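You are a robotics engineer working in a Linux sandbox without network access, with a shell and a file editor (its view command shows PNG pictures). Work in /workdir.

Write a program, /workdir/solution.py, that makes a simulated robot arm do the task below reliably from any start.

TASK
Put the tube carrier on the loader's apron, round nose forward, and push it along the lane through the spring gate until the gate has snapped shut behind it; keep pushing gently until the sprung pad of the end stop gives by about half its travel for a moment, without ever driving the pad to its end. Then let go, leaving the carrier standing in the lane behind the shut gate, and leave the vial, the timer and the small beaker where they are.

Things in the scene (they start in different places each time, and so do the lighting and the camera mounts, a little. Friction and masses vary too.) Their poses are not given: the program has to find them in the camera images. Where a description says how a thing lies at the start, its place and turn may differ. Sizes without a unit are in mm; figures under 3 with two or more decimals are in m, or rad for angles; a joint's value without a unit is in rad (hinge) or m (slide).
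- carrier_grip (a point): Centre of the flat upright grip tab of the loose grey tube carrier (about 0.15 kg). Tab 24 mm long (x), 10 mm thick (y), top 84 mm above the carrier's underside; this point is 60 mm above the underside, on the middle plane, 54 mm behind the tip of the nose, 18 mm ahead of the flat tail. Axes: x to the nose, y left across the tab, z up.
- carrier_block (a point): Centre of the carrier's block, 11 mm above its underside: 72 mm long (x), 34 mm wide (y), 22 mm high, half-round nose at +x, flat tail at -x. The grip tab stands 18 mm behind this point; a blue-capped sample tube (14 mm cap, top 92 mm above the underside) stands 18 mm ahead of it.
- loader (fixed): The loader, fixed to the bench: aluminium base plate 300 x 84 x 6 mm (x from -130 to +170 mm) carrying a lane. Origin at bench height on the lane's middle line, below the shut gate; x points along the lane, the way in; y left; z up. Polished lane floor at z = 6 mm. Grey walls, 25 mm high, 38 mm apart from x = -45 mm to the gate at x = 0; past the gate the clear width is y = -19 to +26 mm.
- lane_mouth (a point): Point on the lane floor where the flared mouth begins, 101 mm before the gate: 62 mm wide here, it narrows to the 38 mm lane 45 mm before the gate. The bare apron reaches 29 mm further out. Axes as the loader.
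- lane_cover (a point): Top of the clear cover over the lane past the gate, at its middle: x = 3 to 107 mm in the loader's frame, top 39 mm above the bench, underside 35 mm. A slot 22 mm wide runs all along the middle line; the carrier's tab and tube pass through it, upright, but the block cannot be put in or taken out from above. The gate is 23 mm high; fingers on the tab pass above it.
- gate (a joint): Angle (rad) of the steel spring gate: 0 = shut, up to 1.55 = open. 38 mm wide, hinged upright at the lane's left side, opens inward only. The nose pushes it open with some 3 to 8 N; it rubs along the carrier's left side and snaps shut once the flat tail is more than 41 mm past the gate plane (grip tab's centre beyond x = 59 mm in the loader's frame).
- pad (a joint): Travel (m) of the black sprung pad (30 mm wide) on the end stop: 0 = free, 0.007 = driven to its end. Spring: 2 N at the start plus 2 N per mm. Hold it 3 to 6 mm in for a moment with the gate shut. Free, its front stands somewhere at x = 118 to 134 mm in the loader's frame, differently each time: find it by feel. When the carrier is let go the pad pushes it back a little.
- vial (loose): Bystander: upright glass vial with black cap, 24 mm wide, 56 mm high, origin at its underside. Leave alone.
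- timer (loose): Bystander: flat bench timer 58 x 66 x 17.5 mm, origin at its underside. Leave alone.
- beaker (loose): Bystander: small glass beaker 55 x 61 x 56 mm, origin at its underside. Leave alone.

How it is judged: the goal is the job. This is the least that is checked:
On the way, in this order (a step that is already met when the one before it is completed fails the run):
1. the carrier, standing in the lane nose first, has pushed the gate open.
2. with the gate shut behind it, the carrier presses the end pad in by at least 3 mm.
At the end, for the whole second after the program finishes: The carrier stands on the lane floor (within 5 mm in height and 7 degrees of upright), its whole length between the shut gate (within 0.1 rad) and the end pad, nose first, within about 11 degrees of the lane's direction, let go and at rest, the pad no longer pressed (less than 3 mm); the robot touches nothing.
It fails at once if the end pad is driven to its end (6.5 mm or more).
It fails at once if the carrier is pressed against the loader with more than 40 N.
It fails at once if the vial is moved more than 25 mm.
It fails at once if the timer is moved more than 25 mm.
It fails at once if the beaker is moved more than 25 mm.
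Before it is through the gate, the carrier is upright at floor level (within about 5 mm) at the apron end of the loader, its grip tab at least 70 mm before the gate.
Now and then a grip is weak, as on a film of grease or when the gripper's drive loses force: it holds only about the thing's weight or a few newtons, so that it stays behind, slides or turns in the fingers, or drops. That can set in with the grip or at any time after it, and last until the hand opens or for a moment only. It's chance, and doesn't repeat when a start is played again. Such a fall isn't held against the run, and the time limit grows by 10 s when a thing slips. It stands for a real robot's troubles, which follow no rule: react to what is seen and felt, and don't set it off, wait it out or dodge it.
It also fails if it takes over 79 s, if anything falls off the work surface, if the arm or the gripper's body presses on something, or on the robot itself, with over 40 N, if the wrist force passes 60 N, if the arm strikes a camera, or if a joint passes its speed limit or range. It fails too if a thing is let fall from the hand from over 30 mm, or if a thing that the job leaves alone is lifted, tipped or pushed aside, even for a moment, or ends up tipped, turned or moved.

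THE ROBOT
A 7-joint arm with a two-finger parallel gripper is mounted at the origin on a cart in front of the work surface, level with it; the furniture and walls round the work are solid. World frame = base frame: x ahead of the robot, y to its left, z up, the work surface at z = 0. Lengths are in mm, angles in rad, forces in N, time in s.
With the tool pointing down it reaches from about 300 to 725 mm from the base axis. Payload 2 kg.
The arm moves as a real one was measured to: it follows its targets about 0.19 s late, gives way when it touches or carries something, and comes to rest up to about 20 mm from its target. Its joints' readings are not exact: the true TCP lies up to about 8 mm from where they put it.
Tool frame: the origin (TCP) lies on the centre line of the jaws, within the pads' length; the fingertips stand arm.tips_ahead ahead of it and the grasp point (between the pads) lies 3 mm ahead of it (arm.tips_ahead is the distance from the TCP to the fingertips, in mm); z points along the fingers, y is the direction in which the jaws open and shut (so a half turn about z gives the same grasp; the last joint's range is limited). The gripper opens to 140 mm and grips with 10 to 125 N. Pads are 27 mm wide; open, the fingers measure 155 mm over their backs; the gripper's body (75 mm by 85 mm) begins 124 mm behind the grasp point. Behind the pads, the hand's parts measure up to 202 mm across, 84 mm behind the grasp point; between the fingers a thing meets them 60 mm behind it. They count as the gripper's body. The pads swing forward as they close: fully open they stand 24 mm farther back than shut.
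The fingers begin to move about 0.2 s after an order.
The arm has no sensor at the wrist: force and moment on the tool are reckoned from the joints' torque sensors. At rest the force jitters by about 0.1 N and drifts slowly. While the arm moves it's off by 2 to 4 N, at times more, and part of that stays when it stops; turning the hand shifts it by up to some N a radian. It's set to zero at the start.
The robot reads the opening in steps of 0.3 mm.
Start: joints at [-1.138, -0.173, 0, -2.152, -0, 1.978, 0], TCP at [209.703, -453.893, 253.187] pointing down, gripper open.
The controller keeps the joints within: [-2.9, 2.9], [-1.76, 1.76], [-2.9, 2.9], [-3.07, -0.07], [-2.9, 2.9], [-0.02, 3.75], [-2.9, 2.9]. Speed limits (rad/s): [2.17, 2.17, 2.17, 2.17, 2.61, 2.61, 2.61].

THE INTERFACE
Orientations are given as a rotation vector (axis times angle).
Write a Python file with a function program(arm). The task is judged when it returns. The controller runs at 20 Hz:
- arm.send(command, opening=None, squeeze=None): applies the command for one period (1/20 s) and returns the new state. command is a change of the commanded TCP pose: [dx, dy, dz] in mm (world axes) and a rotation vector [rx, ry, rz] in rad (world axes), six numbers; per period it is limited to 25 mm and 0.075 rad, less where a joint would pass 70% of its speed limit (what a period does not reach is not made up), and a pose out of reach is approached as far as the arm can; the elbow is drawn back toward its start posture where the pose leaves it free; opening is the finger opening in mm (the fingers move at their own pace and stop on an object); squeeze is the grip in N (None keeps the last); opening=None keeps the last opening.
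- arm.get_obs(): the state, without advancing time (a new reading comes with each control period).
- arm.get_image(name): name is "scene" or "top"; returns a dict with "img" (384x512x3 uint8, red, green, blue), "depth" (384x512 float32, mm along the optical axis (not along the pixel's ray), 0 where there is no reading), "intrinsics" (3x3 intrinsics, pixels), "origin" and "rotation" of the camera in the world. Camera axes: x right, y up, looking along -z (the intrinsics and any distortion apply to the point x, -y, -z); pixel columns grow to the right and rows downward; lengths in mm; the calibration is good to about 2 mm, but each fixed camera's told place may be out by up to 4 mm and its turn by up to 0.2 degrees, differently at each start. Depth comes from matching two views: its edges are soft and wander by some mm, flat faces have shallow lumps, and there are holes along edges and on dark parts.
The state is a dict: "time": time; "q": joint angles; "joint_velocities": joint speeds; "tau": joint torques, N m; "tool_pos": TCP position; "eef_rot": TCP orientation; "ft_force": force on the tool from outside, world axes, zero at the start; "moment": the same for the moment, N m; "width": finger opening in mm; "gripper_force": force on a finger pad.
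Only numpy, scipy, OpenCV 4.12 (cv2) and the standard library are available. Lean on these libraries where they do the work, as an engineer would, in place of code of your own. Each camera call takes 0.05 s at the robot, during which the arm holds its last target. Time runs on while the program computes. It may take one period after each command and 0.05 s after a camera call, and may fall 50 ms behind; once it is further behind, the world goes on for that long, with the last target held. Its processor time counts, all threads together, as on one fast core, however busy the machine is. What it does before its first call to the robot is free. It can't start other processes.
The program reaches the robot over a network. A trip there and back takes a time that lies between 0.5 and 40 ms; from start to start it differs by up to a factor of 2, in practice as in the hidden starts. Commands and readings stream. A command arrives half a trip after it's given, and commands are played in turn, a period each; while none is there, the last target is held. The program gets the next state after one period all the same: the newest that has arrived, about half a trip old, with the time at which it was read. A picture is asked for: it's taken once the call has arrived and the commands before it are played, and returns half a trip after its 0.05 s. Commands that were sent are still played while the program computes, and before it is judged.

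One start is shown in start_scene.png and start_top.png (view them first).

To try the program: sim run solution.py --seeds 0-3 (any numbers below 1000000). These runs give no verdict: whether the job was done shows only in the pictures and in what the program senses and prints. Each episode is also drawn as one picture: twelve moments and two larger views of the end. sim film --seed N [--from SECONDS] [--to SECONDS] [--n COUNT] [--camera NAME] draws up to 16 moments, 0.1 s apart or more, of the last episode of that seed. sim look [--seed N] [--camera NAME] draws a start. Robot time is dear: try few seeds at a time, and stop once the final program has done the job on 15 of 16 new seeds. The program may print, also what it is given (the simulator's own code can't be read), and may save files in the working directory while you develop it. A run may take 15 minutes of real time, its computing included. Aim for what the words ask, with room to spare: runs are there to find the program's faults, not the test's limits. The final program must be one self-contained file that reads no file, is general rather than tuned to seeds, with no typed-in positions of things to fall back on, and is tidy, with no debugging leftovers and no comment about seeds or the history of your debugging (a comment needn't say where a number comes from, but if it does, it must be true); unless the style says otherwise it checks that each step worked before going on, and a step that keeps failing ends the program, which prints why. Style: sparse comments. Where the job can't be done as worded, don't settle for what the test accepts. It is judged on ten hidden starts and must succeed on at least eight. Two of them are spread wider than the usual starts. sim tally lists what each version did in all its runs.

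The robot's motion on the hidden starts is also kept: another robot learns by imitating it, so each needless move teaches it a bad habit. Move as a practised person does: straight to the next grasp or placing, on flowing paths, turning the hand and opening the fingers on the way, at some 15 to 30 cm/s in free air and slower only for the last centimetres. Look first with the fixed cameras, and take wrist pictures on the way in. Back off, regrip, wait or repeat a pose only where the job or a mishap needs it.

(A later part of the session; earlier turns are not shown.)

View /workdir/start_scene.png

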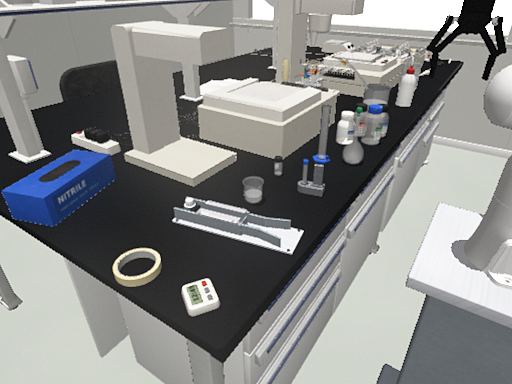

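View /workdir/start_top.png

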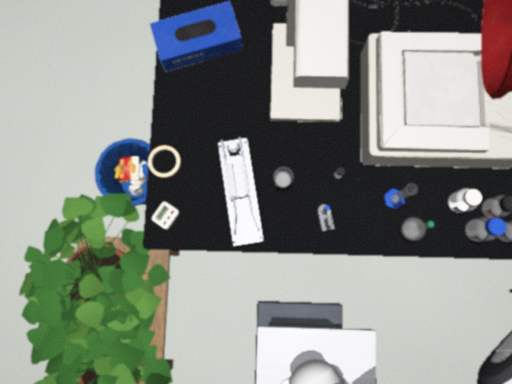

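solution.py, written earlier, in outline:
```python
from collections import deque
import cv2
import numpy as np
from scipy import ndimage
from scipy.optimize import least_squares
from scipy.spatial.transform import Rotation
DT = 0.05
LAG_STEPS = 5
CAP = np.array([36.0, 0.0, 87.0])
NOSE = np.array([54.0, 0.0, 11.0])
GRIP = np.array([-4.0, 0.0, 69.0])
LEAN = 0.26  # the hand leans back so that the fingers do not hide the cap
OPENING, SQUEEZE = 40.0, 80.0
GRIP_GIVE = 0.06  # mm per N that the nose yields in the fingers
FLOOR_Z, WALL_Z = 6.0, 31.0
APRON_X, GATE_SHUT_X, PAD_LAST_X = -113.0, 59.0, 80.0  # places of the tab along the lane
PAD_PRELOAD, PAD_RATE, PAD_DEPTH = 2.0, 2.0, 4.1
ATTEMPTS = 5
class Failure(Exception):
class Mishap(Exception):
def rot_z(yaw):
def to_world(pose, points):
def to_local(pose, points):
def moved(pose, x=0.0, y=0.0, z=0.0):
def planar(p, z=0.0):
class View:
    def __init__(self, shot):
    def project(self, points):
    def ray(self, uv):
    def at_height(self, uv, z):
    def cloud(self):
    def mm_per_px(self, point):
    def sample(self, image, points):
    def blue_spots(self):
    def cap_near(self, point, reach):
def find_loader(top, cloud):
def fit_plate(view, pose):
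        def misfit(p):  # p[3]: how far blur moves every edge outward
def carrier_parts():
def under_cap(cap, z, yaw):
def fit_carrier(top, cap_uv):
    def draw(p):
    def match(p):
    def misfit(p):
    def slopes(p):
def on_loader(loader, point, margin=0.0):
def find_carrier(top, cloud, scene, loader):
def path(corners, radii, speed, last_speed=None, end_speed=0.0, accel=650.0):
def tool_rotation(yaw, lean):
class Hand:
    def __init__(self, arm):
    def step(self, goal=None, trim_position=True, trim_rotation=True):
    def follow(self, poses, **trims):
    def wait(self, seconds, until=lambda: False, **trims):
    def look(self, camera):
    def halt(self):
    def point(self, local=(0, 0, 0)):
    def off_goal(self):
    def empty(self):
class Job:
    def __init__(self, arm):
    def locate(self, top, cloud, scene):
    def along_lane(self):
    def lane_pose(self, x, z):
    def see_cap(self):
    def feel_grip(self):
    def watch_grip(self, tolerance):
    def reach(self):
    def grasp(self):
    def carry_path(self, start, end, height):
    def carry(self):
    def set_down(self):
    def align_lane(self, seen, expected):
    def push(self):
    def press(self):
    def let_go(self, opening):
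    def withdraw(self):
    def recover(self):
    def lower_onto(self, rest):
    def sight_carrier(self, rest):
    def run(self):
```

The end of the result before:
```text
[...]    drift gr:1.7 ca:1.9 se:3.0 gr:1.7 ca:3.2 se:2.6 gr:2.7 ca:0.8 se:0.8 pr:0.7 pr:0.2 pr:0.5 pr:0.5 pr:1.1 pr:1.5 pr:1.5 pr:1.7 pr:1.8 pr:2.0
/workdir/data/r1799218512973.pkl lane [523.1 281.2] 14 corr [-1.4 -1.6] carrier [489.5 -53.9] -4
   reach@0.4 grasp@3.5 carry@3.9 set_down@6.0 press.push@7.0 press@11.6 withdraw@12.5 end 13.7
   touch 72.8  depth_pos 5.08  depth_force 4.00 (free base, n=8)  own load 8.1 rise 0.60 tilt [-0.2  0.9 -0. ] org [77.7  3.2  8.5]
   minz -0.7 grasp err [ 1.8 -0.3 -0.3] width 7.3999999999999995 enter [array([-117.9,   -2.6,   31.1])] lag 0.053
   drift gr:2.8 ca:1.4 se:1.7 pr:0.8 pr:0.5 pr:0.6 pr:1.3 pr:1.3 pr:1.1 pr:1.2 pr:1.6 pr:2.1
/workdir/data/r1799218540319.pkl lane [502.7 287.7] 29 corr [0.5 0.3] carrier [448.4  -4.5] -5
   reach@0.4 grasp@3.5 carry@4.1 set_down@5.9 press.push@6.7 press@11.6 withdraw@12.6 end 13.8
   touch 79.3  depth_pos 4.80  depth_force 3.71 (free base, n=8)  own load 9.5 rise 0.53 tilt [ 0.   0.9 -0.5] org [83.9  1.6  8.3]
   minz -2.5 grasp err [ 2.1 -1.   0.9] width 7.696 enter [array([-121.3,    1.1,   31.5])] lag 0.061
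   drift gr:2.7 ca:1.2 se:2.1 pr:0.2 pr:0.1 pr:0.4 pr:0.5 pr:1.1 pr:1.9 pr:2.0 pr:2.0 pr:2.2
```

```bash
cd /workdir; python3 an.py l data/r1799218550227.pkl | sed -n '26,100p'; sim film --seed 6 --from 6 --to 9 --n 12
```

View /workdir/a.png

```text
reach      2.81 [-132.4 -268.5  101.1] -134.2 [  8.1   2.  -49.4] [ 2.5 -1.6  1.3] [-6.2 -2.  -0.5] [-0.6 -0.  14.9] 40.0 0
reach      2.91 [-128.3 -266.9   77.1] -130.3 [  3.9   0.4 -42.3] [ 2.8 -1.6  1.2] [-5.5  0.6  1.3] [-0.3 -0.1 15.7] 40.0 0
reach      3.01 [-127.8 -266.1   53.7] -129.9 [  3.4  -0.4 -30.3] [ 3.1 -1.7  1. ] [-5.8  0.3 -1. ] [-0.   0.1 16.1] 40.0 0
reach      3.11 [-128.4 -265.8   34.9] -130.6 [  4.1  -0.7 -22.4] [ 3.6 -1.7  0.8] [-6.3 -1.1 -0.5] [ 0.2  0.3 16.3] 40.0 0
reach      3.21 [-128.1 -265.9   21.6] -130.3 [  3.8  -0.6 -18.3] [ 4.2 -1.8  0.9] [-5.7 -0.7  0.2] [ 0.3  0.3 16.4] 40.0 0
reach      3.31 [-126.9 -266.    11.9] -129.1 [  2.6  -0.5 -11.9] [ 4.8 -1.8  1.2] [-5.  -2.7 -1.1] [ 0.3  0.2 16.5] 40.0 0
reach      3.41 [-126.  -266.     4.9] -128.2 [ 1.7 -0.5 -4.9] [ 5.4 -1.9  1.2] [-5.6 -1.9 -1.4] [ 0.3  0.1 16.5] 40.0 0
grasp      3.51 [-125.5 -266.     1.2] -127.7 [ 1.2 -0.5 -1.2] [ 5.8 -1.9  0.7] [-5.4 -1.4 -0.7] [ 0.3  0.1 16.5] 40.0 0
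grasp      3.61 [-124.6 -266.2    0.5] -126.8 [ 0.3 -0.3 -0.5] [ 6.  -2.   0.5] [-6.  -2.3 -0.8] [ 0.2  0.1 16.5] 40.0 0
grasp      3.71 [-123.6 -266.5    0.8] -125.8 [-0.7  0.  -0.8] [ 6.  -2.   0.3] [-6.6 -1.5 -1. ] [ 0.1 -0.  16.5] 30.2 0
grasp      3.81 [-122.6 -267.1    1.5] -124.8 [-1.8  0.6 -1.5] [ 5.7 -1.9  0. ] [-5.1 -2.5 -1.9] [-0.  -0.2 16.4] 7.4 80
carry      3.96 [-123.9 -267.6   -0.2] -126.1 [-1.8  0.7 -0.1] [ 5.5 -1.8 -0.2] [-6.8 -0.9 -1.3] [-0.1 -0.2 16.4] 7.4 79
carry      4.06 [-123.9 -267.6   -0.2] -126.1 [-1.9  0.7  5.7] [ 5.  -1.6 -0.6] [-6.8 -0.8 -0.9] [-0.1 -0.2 16.4] 7.4 79
carry      4.16 [-123.8 -267.7   -0.1] -126.1 [-1.9  0.8 18. ] [ 4.6 -1.5 -0.9] [-6.1 -1.2 -3.5] [-0.1 -0.2 16.4] 7.4 79
carry      4.26 [-123.4 -268.5    1.1] -125.7 [-2.3  1.6 35.4] [ 4.4 -1.4 -0.8] [-6.8 -0.9 -5. ] [-0.2 -0.2 16.5] 7.4 79
carry      4.36 [-122.8 -269.8    7.4] -125.1 [-2.9  3.4 51.1] [ 4.2 -1.2 -0.3] [-6.8 -0.7 -5.4] [-0.5 -0.2 16.6] 7.4 78
carry      4.51 [-119.2 -267.9   32.4] -121.6 [-6.2 10.  48.7] [ 4.  -1.1  0.6] [-6.2 -2.8 -3.3] [-0.4 -0.3 16.8] 7.1 81
carry      4.61 [-116.2 -265.6   52.9] -118.6 [-8.9 18.9 37.1] [ 3.3 -1.   2.2] [-7.9 -1.9 -1.5] [-0.5 -0.7 16.5] 7.1 81
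carry      4.71 [-116.  -260.    71.4] -118.2 [-8.6 29.7 23.1] [ 2.4 -1.1  3.3] [-8.  -1.6 -3.1] [-0.4 -1.  15.9] 7.1 81
carry      4.81 [-115.1 -250.1   86. ] -117.2 [-8.8 42.2  9. ] [ 1.7 -0.9  4. ] [-7.3 -1.  -1.8] [-0.2 -1.1 15.1] 7.1 82
carry      4.91 [-114.2 -234.1   93.6] -116.0 [-9.  51.3  1.4] [ 1.1 -0.7  4.2] [-7.  -1.6 -1.3] [-0.1 -1.1 13.9] 7.1 82
carry      5.01 [-114.3 -210.5   94.9] -115.8 [-8.1 52.8  0.1] [ 0.7 -0.5  4.2] [-8.3 -0.5 -2.3] [ 0.1 -0.8 12.7] 7.1 82
carry      5.11 [-116.1 -182.4   93.4] -117.2 [-5.5 49.8  1.6] [ 0.2 -0.4  4.3] [-6.8 -0.8 -2.4] [ 0.3 -0.1 11.6] 7.1 82
carry      5.21 [-118.3 -154.5   92. ] -119.1 [-2.5 47.   3. ] [-0.1 -0.4  4.4] [-8.  -0.3 -1.3] [ 0.3  0.6 10.3] 7.1 82
carry      5.31 [-120.4 -128.6   91.7] -120.9 [ 0.3 46.2  3.3] [-0.3 -0.6  4.5] [-7.7  1.4 -2.1] [0.1 1.  9. ] 7.1 82
carry      5.41 [-121.9 -104.2   92.1] -122.1 [ 2.6 46.8  2.7] [-0.4 -0.8  4.7] [-5.2  1.2 -1.7] [-0.1  1.2  7.4] 7.1 82
carry      5.51 [-122.7  -79.8   92.7] -122.7 [ 4.1 46.2 -1.3] [-0.4 -0.9  4.8] [-6.2  0.8 -0.7] [-0.3  1.3  5.8] 7.1 82
carry      5.61 [-123.6  -55.7   92.5] -123.6 [ 5.6 38.8 -8.1] [-0.3 -1.1  5. ] [-5.  -0.6 -1.2] [-0.4  1.3  4.3] 7.1 82
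carry      5.71 [-124.1  -34.3   90.1] -124.0 [  6.3  27.6 -15.8] [-0.  -1.2  5.1] [-5.2  2.1 -1.3] [-0.6  1.1  2.9] 7.1 82
carry      5.81 [-124.4  -19.1   84.7] -124.2 [  6.7  17.2 -23.7] [ 0.4 -1.2  5.2] [-7.5  1.3 -1.7] [-0.9  0.8  1.9] 7.1 82
carry      5.91 [-124.7  -11.5   76.6] -124.6 [  7.1   9.8 -29.6] [ 1.1 -1.   5.1] [-5.1  1.3 -1.9] [-1.2  0.4  1.1] 7.1 82
carry      6.01 [-124.8   -9.6   65.3] -124.8 [  7.2   8.  -26.3] [ 2.  -0.4  4.7] [-6.9  2.2 -3.6] [-1.3 -0.   0.6] 7.1 81
set_down   6.11 [-125.5  -10.5   52.7] -125.5 [  8.2   8.9 -15.4] [3.5 0.9 3.7] [-6.8  1.4 -1.9] [-1.2  0.   0.2] 7.1 81
set_down   6.21 [-125.8  -10.4   42.9] -125.7 [ 9.   8.7 -5.8] [5.8 3.  2.2] [-5.1 -0.5 -1.8] [-0.9  0.2 -0. ] 7.1 81
set_down   6.37 [-124.3   -8.8   34.6] -124.3 [ 8.9  4.5 -0.9] [7.9 5.1 2.2] [-5.8  1.3 -3. ] [-0.5  0.4 -0.2] 7.1 81
set_down   6.47 [-122.5   -8.2   32.7] -122.4 [ 7.8  2.9 -5.5] [9.7 6.8 3. ] [-7.3 -0.3 -2.5] [-0.4  0.3 -0.3] 7.1 81
set_down   6.57 [-119.2   -7.5   30.8] -119.2 [  5.3   1.9 -10.2] [10.8  8.   4.1] [-7.   0.9 -3.1] [-0.3 -0.1 -0.3] 7.1 82
set_down   6.67 [-116.6   -6.3   27.1] -116.7 [  3.    0.6 -13. ] [11.6  8.5  4.6] [-6.5  1.1 -3.3] [-0.1 -0.3 -0.3] 7.1 82
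set_down   6.77 [-115.    -4.7   22. ] -115.1 [  1.6  -1.1 -11.9] [12.1  8.6  4.5] [-5.   0.8 -3.2] [ 0.1 -0.4 -0.3] 7.1 82
set_down   6.87 [-114.4   -3.3   16.1] -114.5 [ 1.  -2.5 -8.6] [12.4  8.3  4.1] [-5.1  1.2 -2.9] [ 0.3 -0.3 -0.3] 7.1 82
set_down   6.97 [-114.2   -2.6   11.1] -114.2 [ 0.8 -3.2 -6.1] [12.8  7.7  3.6] [-9.9  1.3  6.2] [ 0.4 -0.1 -0.2] 7.4 83
set_down   7.07 [-110.1   -3.    11.1] -110.2 [-3.3 -2.9 -6.1] [12.7  6.9  3.1] [-8.6  1.4  2.7] [ 0.4 -0.5 -0.2] 7.1 82
set_down   7.17 [-108.1   -3.4   10.9] -108.2 [-5.3 -2.4 -5.9] [11.7  6.2  1.9] [-9.   0.7  3.2] [ 0.3 -0.6 -0.1] 7.1 82
set_down   7.27 [-107.4   -3.8   10.9] -107.5 [-6.  -2.  -5.9] [10.2  5.6  0.1] [-8.7  1.   4.4] [ 0.2 -0.6 -0. ] 7.1 82
set_down   7.37 [-107.3   -4.    10.8] -107.4 [-6.2 -1.8 -5.8] [ 8.6  5.1 -1.7] [-9.1  1.   5.2] [ 0.1 -0.6  0. ] 7.1 82
set_down   7.47 [-107.3   -4.1   10.8] -107.5 [-6.1 -1.8 -5.8] [ 7.   4.6 -3.4] [-9.2  1.   6.1] [ 0.1 -0.6  0.1] 7.1 82
set_down   7.57 [-107.4   -4.1   10.7] -107.5 [-6.  -1.7 -5.7] [ 5.4  4.1 -5.1] [-9.6  0.9  7.2] [ 0.  -0.6  0.1] 7.4 83
set_down   7.67 [-107.4   -4.2   10.7] -107.5 [-6.  -1.7 -5.7] [ 3.8  3.6 -6.8] [-9.7  1.1  8.2] [ 0.  -0.5  0.1] 7.4 83
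set_down   7.77 [-107.5   -4.2   10.7] -107.6 [-5.9 -1.6 -5.7] [ 2.2  3.1 -8.5] [-9.9  1.2  9.3] [ 0.  -0.5  0.1] 7.4 83
set_down   7.87 [-107.5   -4.3   10.6] -107.6 [-5.9 -1.6 -5.6] [  0.6   2.6 -10.2] [-10.3   1.6  10.4] [ 0.1 -0.5  0.1] 7.4 83
set_down   7.97 [-107.5   -4.3   10.5] -107.6 [-5.9 -1.5 -5.5] [ -1.    2.2 -11.9] [-10.3   2.   11.2] [ 0.1 -0.5  0.1] 7.4 83
set_down   8.07 [-107.6   -4.4   10.4] -107.7 [-5.8 -1.5 -5.4] [ -2.5   1.8 -13.5] [-10.7   2.   12. ] [ 0.  -0.6  0.1] 7.4 83
recover    8.17 [-107.7   -4.4   10.3] -107.8 [-2.5 -0.5 -1.3] [ -2.5   1.8 -13.5] [-11.1   1.6  11.9] [ 0.  -0.6  0.1] 7.4 83
recover    8.27 [-107.6   -4.5   10.4] -107.7 [-7.2 -1.2 -3.9] [ -2.5   1.8 -13.5] [-9.   1.9  9.7] [-0.1 -0.6  0.1] 7.4 83
recover    8.37 [-107.7   -4.4   10.3] -107.8 [-7.9 -1.4 -4.3] [ -2.5   1.8 -13.5] [-8.8  2.1 10. ] [-0.  -0.6  0. ] 7.4 83
recover    8.47 [-107.8   -4.4   10.3] -107.9 [-7.8 -1.4 -4.3] [ -2.5   1.8 -13.5] [-8.6  2.4  9.8] [ 0.  -0.6  0. ] 7.4 83
recover    8.57 [-108.9   -4.7    9.2] -109.0 [-6.7 -1.1 -3.2] [ -2.5   1.8 -13.5] [-5.5  1.8  3.1] [ 0.  -0.4 -0. ] 17.2 0
recover    8.67 [-116.2   -6.2    2. ] -116.1 [0.6 0.4 4. ] [ -2.5   1.8 -13.5] [-6.7  2.  -1. ] [ 0.1  0.5 -0.1] 26.0 0
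recover    8.77 [-121.6   -7.    -3.9] -121.3 [6.  1.2 9.9] [ -2.5   1.8 -13.5] [-5.8  1.1 -0.1] [ 0.1  1.4 -0.2] 26.0 0
reach      8.92 [-122.7   -7.7   -5.8] -122.4 [ 8.4  0.2 11.8] [-0.8  2.3 -9.9] [-6.6 -0.   0.3] [ 0.2  1.9 -0.2] 26.0 0
reach      9.02 [-122.7   -7.7   -5.7] -122.3 [10.6 -2.8 11.7] [ 1.  3. -6.] [-6.1  0.7  0.4] [ 0.3  1.8 -0.2] 26.0 0
reach      9.12 [-121.3   -8.5   -5. ] -121.0 [ 9.7 -2.5 11. ] [ 2.6  3.5 -2.5] [-5.7  0.2 -0.8] [ 0.3  1.6 -0.2] 40.0 0
reach      9.22 [-119.    -9.6   -3.7] -118.8 [ 7.4 -1.4  9.7] [4.2 3.7 0.7] [-7.  -1.4 -1.8] [ 0.3  1.3 -0.3] 40.0 0
reach      9.32 [-116.7  -10.    -1.8] -116.5 [ 5.  -1.   7.8] [5.7 3.5 3.4] [-6.6 -2.2 -1.2] [ 0.2  0.9 -0.3] 40.0 0
reach      9.42 [-114.4  -10.     0.7] -114.3 [ 2.8 -1.   5.3] [6.7 3.3 5.6] [-6.1 -3.2 -1.6] [ 0.2  0.6 -0.2] 40.0 0
reach      9.52 [-112.2   -9.9    3.6] -112.2 [ 0.6 -1.1  2.4] [7.2 3.1 6.9] [-6.5 -2.8 -0.9] [ 0.1  0.2 -0.1] 40.0 0
grasp      9.62 [-110.2  -10.1    6.2] -110.2 [-1.4 -0.9 -0.2] [7.2 2.8 7.4] [-5.4 -1.8  0. ] [ 0.  -0.2  0.1] 40.0 0
grasp      9.72 [-108.8  -10.4    8.1] -108.9 [-2.8 -0.6 -2.1] [6.8 2.5 7.2] [-5.5 -1.2 -0.7] [-0.  -0.4  0.1] 40.0 0
grasp      9.82 [-108.1  -10.6    9. ] -108.3 [-3.5 -0.4 -3. ] [6.  2.4 6.5] [-5.6 -0.7 -0.2] [-0.1 -0.5  0.2] 17.8 0
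grasp      9.92 [-108.    -8.2    9.3] -108.1 [-3.7 -2.8 -3.3] [5.6 2.3 6.1] [-6.3  1.1 -3.4] [-0.  -0.6  0.4] 7.4 78
carry      10.07 [-111.1   -9.     5.9] -111.2 [-3.5 -2.  -0.1] [4.8 1.4 5.2] [-5.7  2.3 -2.2] [-0.1 -0.6  0.3] 7.4 78
carry      10.17 [-111.    -9.4    6. ] -111.1 [-3.6 -1.6  8.9] [4.  0.9 4.3] [-6.4  2.9 -1.9] [-0.  -0.6  0.3] 7.4 78
carry      10.27 [-111.6   -8.4    6.4] -111.7 [-2.9 -2.6 23.8] [3.5 0.6 3.8] [-5.8  1.7 -3.2] [ 0.  -0.5  0.3] 7.7 74
carry      10.37 [-113.8   -9.5   10.2] -113.8 [-1.  -1.1 35.5] [3.3 0.3 3.9] [-7.5  1.7 -4.5] [ 0.1 -0.1  0.1] 7.4 84
carry      10.53 [-114.6  -10.1   28.3] -114.5 [-1.1  2.3 28.6] [3.3 0.2 4.8] [-6.1  1.8 -2.3] [ 0.2  0.4 -0. ] 7.4 82
picture: /workdir/pics/part_0_6.png
```

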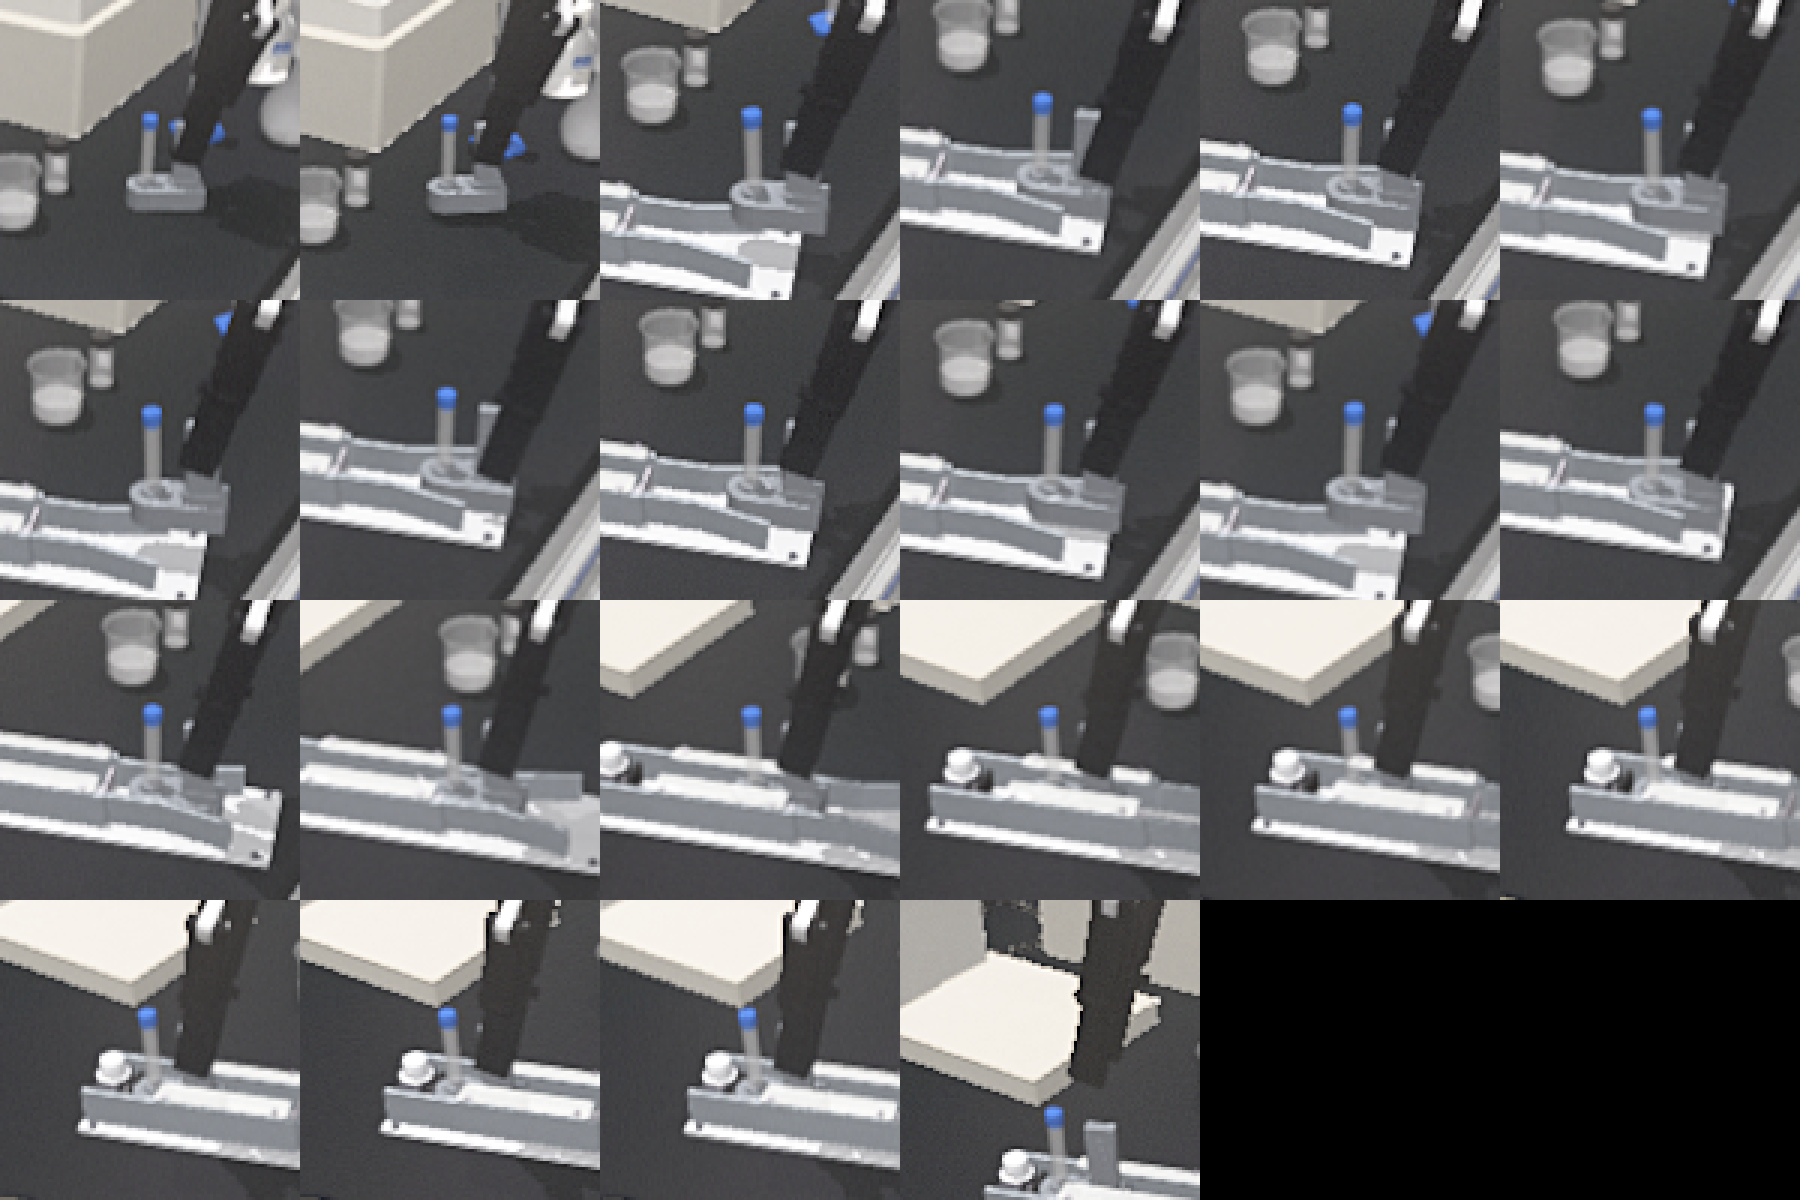

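```bash
cd /workdir; python3 an.py l data/r1799218550227.pkl > o.txt; sed -n '100,165p' o.txt; grep see_cap o.txt | head -12
```

View /workdir/pics/part_0_6.png

```text
carry      10.53 [-114.6  -10.1   28.3] -114.5 [-1.1  2.3 28.6] [3.3 0.2 4.8] [-6.1  1.8 -2.3] [ 0.2  0.4 -0. ] 7.4 82
carry      10.62 [-112.7  -10.1   41.6] -112.7 [-3.2  2.6 13.9] [3.  0.1 7.3] [-6.3  1.7 -0.7] [ 0.1 -0.  -0. ] 7.4 82
carry      10.72 [-111.6  -10.6   51.6] -111.7 [-4.8  4.7 -4.7] [2.3 0.2 9.3] [-8.   1.1 -0.7] [-0.1 -0.5 -0.1] 7.4 82
carry      10.82 [-111.1   -9.7   55.9] -111.3 [ -5.3   3.9 -16.9] [ 1.6  0.7 10.2] [-6.6  0.6 -0.8] [-0.2 -0.8 -0.1] 7.4 82
set_down   10.93 [-114.5   -8.5   53.1] -114.6 [ -1.6   2.7 -20.6] [0.9 1.1 9.8] [-7.1 -0.1 -1.8] [-0.2 -0.5 -0.1] 7.4 82
set_down   11.03 [-120.3   -8.1   47.1] -120.2 [  4.7   2.3 -21.1] [0.9 1.6 8.2] [-8.   0.9 -1.7] [-0.3  0.2 -0.1] 7.4 82
set_down   11.18 [-123.7   -8.3   36.9] -123.6 [  8.5   3.1 -17.4] [2.1 2.1 6.3] [-6.5 -0.4 -1.6] [-0.3  0.6 -0.1] 7.4 82
set_down   11.28 [-123.8   -8.3   30.2] -123.7 [  9.    3.5 -17. ] [3.9 2.6 4.5] [-5.4 -0.6 -0.7] [-0.2  0.7 -0.1] 7.4 82
set_down   11.38 [-121.9   -7.9   23.8] -121.8 [  7.6   3.4 -14.3] [5.7 3.1 3. ] [-6.5 -0.4 -1.2] [-0.2  0.6 -0.1] 7.4 82
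set_down   11.47 [-119.7   -7.3   17.2] -119.6 [  5.7   2.9 -10.2] [7.2 3.8 1.9] [-5.4  0.9 -1.1] [-0.1  0.5 -0.1] 7.4 82
set_down   11.57 [-118.1   -6.6   11. ] -118.0 [ 4.2  2.1 -6. ] [8.3 4.4 0.9] [-5.4 -0.4 -2.9] [-0.1  0.4 -0.1] 7.4 82
set_down   11.68 [-113.5   -6.2    9.3] -113.5 [-0.4  1.8 -4.3] [9.1 5.  0.5] [-7.5 -1.5  3. ] [-0.1 -0.2 -0.1] 7.4 82
set_down   11.78 [-111.1   -5.9    9. ] -111.2 [-2.7  1.5 -4. ] [ 8.8  5.5 -0.3] [-6.9 -0.4  3.8] [-0.1 -0.5 -0.1] 7.4 82
set_down   11.88 [-110.4   -5.6    8.9] -110.5 [-3.5  1.2 -3.9] [ 8.1  5.9 -1.5] [-7.7 -0.8  3.2] [-0.1 -0.6 -0.1] 7.4 82
set_down   11.97 [-110.2   -5.4    8.8] -110.4 [-3.6  1.  -3.8] [ 7.3  6.1 -2.7] [-7.9 -0.7  3.8] [-0.2 -0.7 -0.1] 7.4 83
set_down   12.07 [-110.3   -5.3    8.8] -110.4 [-3.6  0.9 -3.8] [ 6.5  6.4 -3.8] [-8.  -0.9  4.4] [-0.2 -0.7 -0.1] 7.4 83
set_down   12.18 [-110.3   -5.3    8.7] -110.4 [-3.6  0.9 -3.7] [ 5.6  6.6 -4.9] [-8.5 -1.1  5.2] [-0.2 -0.6 -0.1] 7.4 83
set_down   12.28 [-110.3   -5.3    8.7] -110.5 [-3.5  0.8 -3.7] [ 4.8  6.8 -6. ] [-8.4 -1.3  5.8] [-0.2 -0.6 -0.1] 7.4 83
set_down   12.38 [-110.4   -5.3    8.7] -110.5 [-3.5  0.9 -3.7] [ 4.   7.  -7.1] [-9.  -1.5  6.8] [-0.1 -0.6 -0.1] 7.4 83
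set_down   12.47 [-110.4   -5.2    8.6] -110.5 [-3.5  0.8 -3.6] [ 3.2  7.2 -8.2] [-9.  -1.5  7.3] [-0.1 -0.6 -0.1] 7.4 83
set_down   12.57 [-110.4   -5.2    8.6] -110.5 [-3.4  0.8 -3.6] [ 2.4  7.4 -9.3] [-9.3 -1.9  8.6] [-0.1 -0.6 -0.1] 7.4 83
set_down   12.68 [-110.5   -5.2    8.6] -110.6 [-3.4  0.8 -3.6] [  1.6   7.6 -10.4] [-9.3 -2.2  8.7] [-0.  -0.6 -0.1] 7.4 83
set_down   12.78 [-110.5   -5.2    8.5] -110.6 [-3.4  0.8 -3.5] [  0.8   7.8 -11.4] [-9.5 -2.5  9.5] [-0.  -0.6 -0. ] 7.4 83
set_down   12.88 [-110.5   -5.1    8.5] -110.6 [-3.3  0.7 -3.5] [ -0.    8.1 -12.5] [-9.7 -2.4 10. ] [-0.  -0.6 -0. ] 7.4 83
recover    12.97 [-110.6   -5.1    8.5] -110.7 [-0.8  0.  -0.2] [ -0.4   8.2 -13. ] [-9.4 -2.5 10.3] [-0.  -0.6 -0. ] 7.4 83
recover    13.07 [-110.4   -5.1    8.6] -110.5 [-5.6  0.5 -1.8] [ -0.4   8.2 -13. ] [-9.1 -2.2  8.6] [-0.  -0.6 -0. ] 7.4 83
recover    13.18 [-110.5   -5.     8.5] -110.6 [-8.1  0.6 -2.5] [ -0.4   8.2 -13. ] [-7.8 -2.8  7.8] [ 0.  -0.6 -0. ] 7.4 83
recover    13.28 [-110.5   -4.8    8.4] -110.6 [-8.   0.4 -2.4] [ -0.4   8.2 -13. ] [-7.3 -3.3  7.7] [ 0.1 -0.5 -0.1] 7.4 83
recover    13.38 [-110.5   -4.8    8.4] -110.6 [-8.   0.4 -2.4] [ -0.4   8.2 -13. ] [-7.3 -3.2  7.6] [ 0.1 -0.5 -0.1] 7.4 83
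recover    13.47 [-114.2   -3.2    4.7] -114.2 [-4.3 -1.2  1.3] [ -0.4   8.2 -13. ] [-6.2 -0.8 -0.6] [0.2 0.  0.1] 25.5 0
recover    13.57 [-119.2   -0.7   -1.3] -119.0 [ 0.6 -3.7  7.3] [ -0.4   8.2 -13. ] [-7.2 -2.6  0.2] [0.3 0.8 0.3] 26.0 0
reach      13.72 [-120.4    0.5   -3.3] -120.1 [ 2.4 -5.6  9.3] [ -0.1   7.5 -11.3] [-5.6 -1.7 -0.3] [0.3 1.5 0.3] 26.0 0
reach      13.82 [-121.     0.3   -4. ] -120.7 [ 5.6 -8.8 10. ] [ 0.8  6.2 -7.6] [-6.4 -1.   0.3] [0.3 1.6 0.3] 26.0 0
reach      13.93 [-120.8   -1.3   -3.9] -120.5 [ 6.8 -9.2  9.9] [ 1.8  5.  -3.9] [-6.3 -1.6 -0.7] [0.3 1.6 0.1] 35.8 0
reach      14.03 [-120.3   -4.4   -3.6] -120.0 [ 6.4 -6.1  9.6] [ 2.1  4.1 -1.1] [-6.2 -0.9 -0.9] [ 0.3  1.6 -0.2] 40.0 0
reach      14.12 [-119.3   -7.    -2.6] -119.0 [ 5.3 -3.5  8.6] [3.1 3.  1.7] [-6.  -0.2 -0.9] [ 0.3  1.5 -0.4] 40.0 0
reach      14.22 [-117.4   -8.6   -0.4] -117.2 [ 3.5 -1.9  6.4] [4.1 2.1 4.1] [-6.3  0.9 -1.3] [ 0.3  1.2 -0.5] 40.0 0
reach      14.32 [-115.    -9.6    2.6] -114.9 [ 1.1 -0.9  3.4] [4.6 1.7 5.8] [-5.2  1.1 -0.9] [ 0.2  0.8 -0.5] 40.0 0
grasp      14.43 [-112.7  -10.     5.6] -112.6 [-1.3 -0.5  0.4] [4.5 1.6 6.6] [-6.   1.2 -0.3] [ 0.1  0.4 -0.5] 40.0 0
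grasp      14.53 [-111.1  -10.1    7.9] -111.1 [-2.8 -0.4 -1.9] [3.8 1.5 6.5] [-6.5  0.6 -0. ] [ 0.1  0.1 -0.4] 40.0 0
grasp      14.62 [-110.9  -10.     9. ] -110.9 [-3.  -0.5 -3. ] [3.  1.4 5.9] [-6.9  1.4  0.9] [ 0.1 -0.1 -0.4] 17.8 0
grasp      14.72 [-112.    -8.8    8.6] -112.0 [-1.9 -1.7 -2.6] [2.5 1.3 5.4] [-6.1 -0.4  1.1] [ 0.  -0.1 -0.2] 7.4 79
carry      14.88 [-114.1   -9.1    6. ] -114.2 [-1.6 -1.4  0.6] [2.  0.8 4.6] [-5.7  0.5  1.1] [ 0.  -0.2 -0.1] 7.4 79
carry      14.98 [-114.3   -9.5    6.1] -114.3 [-1.4 -1.  10. ] [1.7 0.5 3.9] [-5.8  0.3 -0.8] [ 0.  -0.2 -0.1] 7.4 79
carry      15.08 [-114.4   -9.8    7. ] -114.4 [-1.4 -0.7 25. ] [1.5 0.4 3.5] [-6.2  0.6 -2.6] [ 0.  -0.3 -0.1] 7.4 79
carry      15.18 [-115.5  -10.2   11.3] -115.5 [-0.4  0.3 36. ] [1.4 0.3 3.6] [-6.2  0.4 -2.7] [-0.  -0.2 -0. ] 7.4 79
carry      15.33 [-116.4  -10.8   28.5] -116.5 [-0.   4.3 28.5] [1.5 0.3 4.8] [-5.8 -0.8 -2. ] [-0.1 -0.1  0. ] 7.4 79
carry      15.43 [-114.7  -10.7   42.3] -114.8 [-1.8  4.3 13.4] [1.6 0.4 7.6] [-3.9  1.2 -1.8] [-0.2 -0.6  0.1] 7.4 79
carry      15.53 [-114.   -10.3   52.2] -114.2 [-2.8  5.8 -5.1] [1.4 0.8 9.8] [-6.4 -0.  -0.6] [-0.3 -1.   0.2] 7.4 79
carry      15.63 [-113.9   -9.1   56.3] -114.1 [ -3.    4.7 -17.3] [ 1.1  1.3 10.5] [-6.1  0.5 -0.9] [-0.4 -1.2  0.4] 7.4 79
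set_down   15.73 [-115.9   -7.8   54.1] -116.1 [ -0.6   3.4 -21.6] [ 0.9  1.8 10.1] [-4.1  2.5 -2. ] [-0.4 -0.9  0.6] 7.4 79
set_down   15.83 [-120.7   -7.4   48.2] -120.8 [  4.7   3.  -22.2] [1.2 2.4 8.3] [-3.5 -0.3 -3.1] [-0.4 -0.2  0.6] 7.4 79
set_down   15.98 [-124.2   -7.    37.4] -124.1 [  9.1   4.3 -17.9] [2.5 3.  6.2] [-5.3 -0.7 -3.2] [-0.3  0.6  0.6] 7.4 79
set_down   16.08 [-124.1   -6.3   30.5] -123.9 [  9.9   5.3 -14.9] [4.3 3.5 4.2] [-7.1  0.  -1.9] [-0.1  0.8  0.6] 7.4 79
set_down   16.18 [-122.1   -5.2   24.1] -122.0 [  8.6   4.8 -12.7] [6.1 3.9 2.6] [-6.6 -0.6 -0.5] [0.  0.8 0.4] 7.4 79
set_down   16.28 [-119.7   -4.1   18. ] -119.6 [ 6.5  4.  -9.4] [7.7 4.7 1.5] [-6.9 -0.7 -2. ] [0.1 0.6 0.3] 7.4 79
set_down   16.38 [-117.8   -2.8   12.1] -117.7 [ 4.8  2.8 -6. ] [8.9 5.6 1. ] [-7.  -0.3 -1.2] [0.1 0.5 0.2] 7.4 79
set_down   16.48 [-116.5   -1.3    7.2] -116.5 [ 3.5  1.3 -2.2] [9.9 6.2 0.9] [-5.5 -0.5 -1.6] [0.1 0.4 0.1] 7.4 79
press.push 16.58 [-113.1    0.1    6.1] -113.1 [ 1.9 -0.1 -1.8] [9.9 6.2 0.9] [-7.2  1.   1.5] [ 0.1 -0.1  0. ] 7.4 80 0.0
press.push 16.68 [-111.5    0.7    6. ] -111.5 [ 4.5 -0.7 -2.2] [9.9 6.2 0.9] [-5.9 -0.3  0.5] [ 0.1 -0.3  0. ] 7.4 79 0.0
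press.push 16.78 [-110.3    1.     6.1] -110.4 [ 9.9 -1.  -2.4] [9.9 6.2 0.9] [-6.4 -1.7 -0.4] [-0.  -0.4  0. ] 7.4 79 0.0
press.push 16.88 [-107.5    2.     6.1] -107.6 [14.6 -2.  -2.5] [9.9 6.2 0.9] [-7.3 -1.1 -1.4] [-0.1 -0.4  0.1] 7.4 79 0.0
press.push 17.04 [-98.6   3.7   6. ] -98.7 [16.9 -3.7 -2.5] [9.9 6.2 0.9] [-6.8 -1.  -0.6] [-0.1 -0.3  0.1] 7.4 79 0.0
press.push 17.14 [-91.8   4.2   6.1] -91.8 [17.6 -4.2 -2.6] [9.9 6.2 0.9] [-5.6  0.3 -1.3] [-0.1 -0.4  0.2] 7.4 79 0.0
press.push 17.24 [-84.3   2.8   6.1] -84.4 [17.6 -2.8 -2.6] [9.9 6.2 0.9] [-8.4 -0.6 -0.3] [-0.1 -0.4  0. ] 7.4 79 0.0
press.push 17.34 [-76.3   1.7   6.1] -76.4 [17.2 -1.7 -2.6] [9.9 6.2 0.9] [-5.9  0.6 -1.2] [-0.2 -0.5 -0. ] 7.4 79 0.0
['see_cap', 'grasp', 'run'] 3.858 3.908 [-1.7 -0.5] motion [0.1 0.3] 211
['see_cap', 'watch_grip', 'carry', 'run'] 4.408 4.458 [-0.5  1.9] motion [-0.7 -7.6] 199
['see_cap', 'watch_grip', 'set_down', 'run'] 6.208 6.267 [1.8 2.4] motion [-0.9  3.4] 202
['see_cap', 'grasp', 'run'] 9.917 9.967 [ 0.5 -1.6] motion [0.2 0.4] 205
['see_cap', 'watch_grip', 'carry', 'run'] 10.417 10.475 [-0.1  3.2] motion [ 0.3 -5.9] 194
['see_cap', 'watch_grip', 'set_down', 'run'] 11.075 11.125 [-0.6  2.5] motion [0.7 3. ] 200
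['see_cap', 'grasp', 'run'] 14.725 14.783 [ 1.9 -1.9] motion [ 0.2 -0. ] 208
['see_cap', 'watch_grip', 'carry', 'run'] 15.233 15.283 [-0.2  0.8] motion [ 0.6 -5. ] 205
['see_cap', 'watch_grip', 'set_down', 'run'] 15.883 15.933 [-0.4  0.7] motion [0.6 3.3] 206
['see_cap', 'watch_grip', 'push', 'press', 'run'] 16.933 16.992 [ 0.7 -0.2] motion [-3.5 -0.1] 200
['see_cap', 'watch_grip', 'push', 'press', 'run'] 17.442 17.492 [ 0.1 -0.2] motion [-4.1 -0.6] 198
['see_cap', 'watch_grip', 'push', 'press', 'run'] 17.942 17.992 [0.1 0.4] motion [-2.3 -1. ] 200
```

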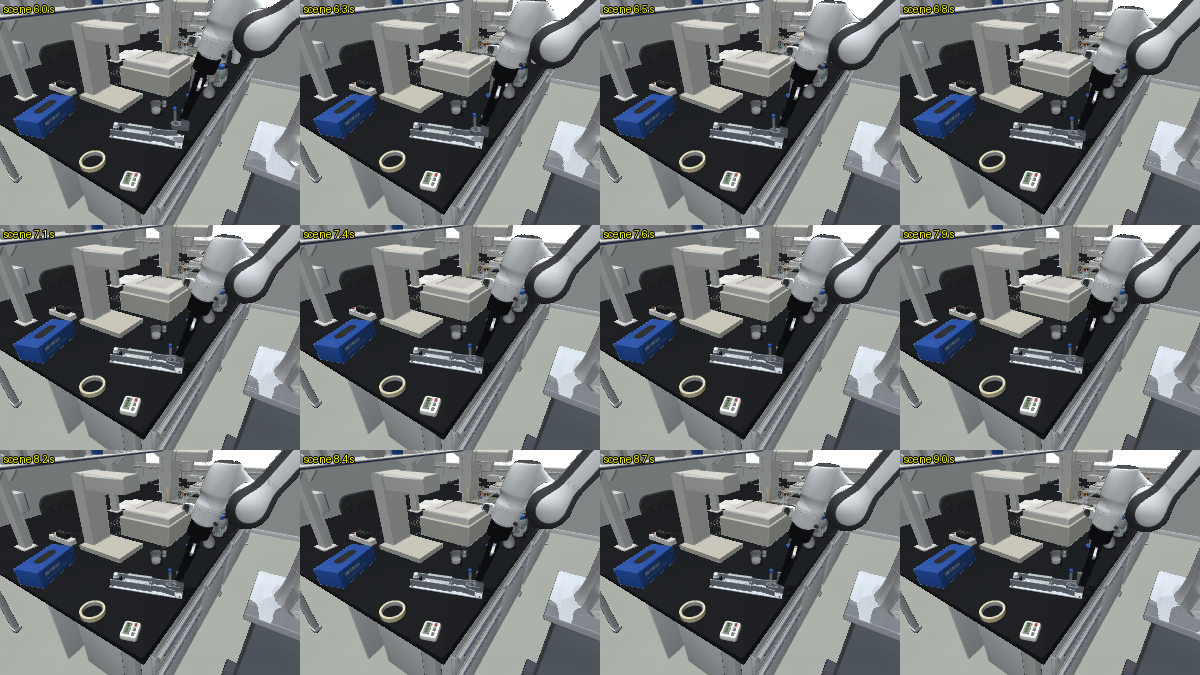

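```bash
cd /workdir; cat > chk.py <<'E'
from solution import *
import pickle,glob
np.set_printoptions(precision=1,suppress=True,linewidth=220)
for f in sorted(glob.glob('data/r*.pkl')):
    D=pickle.load(open(f,'rb'));L=D['L']
    class A:
        get_obs=lambda s:L[0]
        get_image=lambda s,n:D['I'][0 if n=='top' else 1]['im']
    j=Job(A());ps=j.carry_path(j.carrier,j.lane_pose(APRON_X-3,39),57);pts=[]
    for pose in ps[::2]:
        local = to_local(pose, j.clutter);pts.extend(to_local(j.carrier,j.clutter[(np.abs(local[:, 0] - 18) < 54) & (np.abs(local[:, 1]) < 35)]))
    c=[l for l in L if 'carry' in l['ph']][:25];p=[l for l in L if 'push' in l['ph']]
    print(f[-10:],'maxz',max(l['org'][2] for l in c).round(),'floor',p[3]['org'][2].round(1),'gf',np.ptp([l['gripper_force'] for l in c]).round(1),len(pts),np.unique(np.round(pts),axis=0)[:8].tolist())
E
python3 chk.py
```

```text
326742.pkl maxz 59.0 floor 6.0 gf 0.1 0 []
454203.pkl maxz 94.0 floor 5.9 gf 0.6 52 [[-105.0, 101.0, 22.0], [-55.0, 24.0, 19.0], [-50.0, 11.0, 18.0], [-45.0, 7.0, 19.0], [47.0, 67.0, 18.0], [49.0, 55.0, 21.0], [50.0, 49.0, 23.0], [50.0, 52.0, 26.0]]
457574.pkl maxz 56.0 floor 6.1 gf 0.2 0 []
459089.pkl maxz 57.0 floor 6.4 gf 0.1 0 []
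471451.pkl maxz 95.0 floor 5.9 gf 0.4 16 [[16.0, 81.0, 21.0], [17.0, 81.0, 29.0], [18.0, 79.0, 27.0], [18.0, 84.0, 25.0], [18.0, 87.0, 20.0], [19.0, 76.0, 26.0], [21.0, 70.0, 20.0], [24.0, 71.0, 20.0]]
500056.pkl maxz 56.0 floor 6.1 gf 0.2 0 []
512973.pkl maxz 57.0 floor 6.0 gf 0.0 2 [[55.0, 78.0, 22.0], [55.0, 80.0, 21.0]]
540319.pkl maxz 59.0 floor 6.0 gf 0.0 0 []
550227.pkl maxz 95.0 floor 6.0 gf 39.2 209 [[-2.0, 60.0, 19.0], [-2.0, 63.0, 18.0], [-1.0, 127.0, 19.0], [0.0, 72.0, 18.0], [2.0, 54.0, 18.0], [3.0, 56.0, 20.0], [5.0, 69.0, 22.0], [6.0, 61.0, 19.0]]
```

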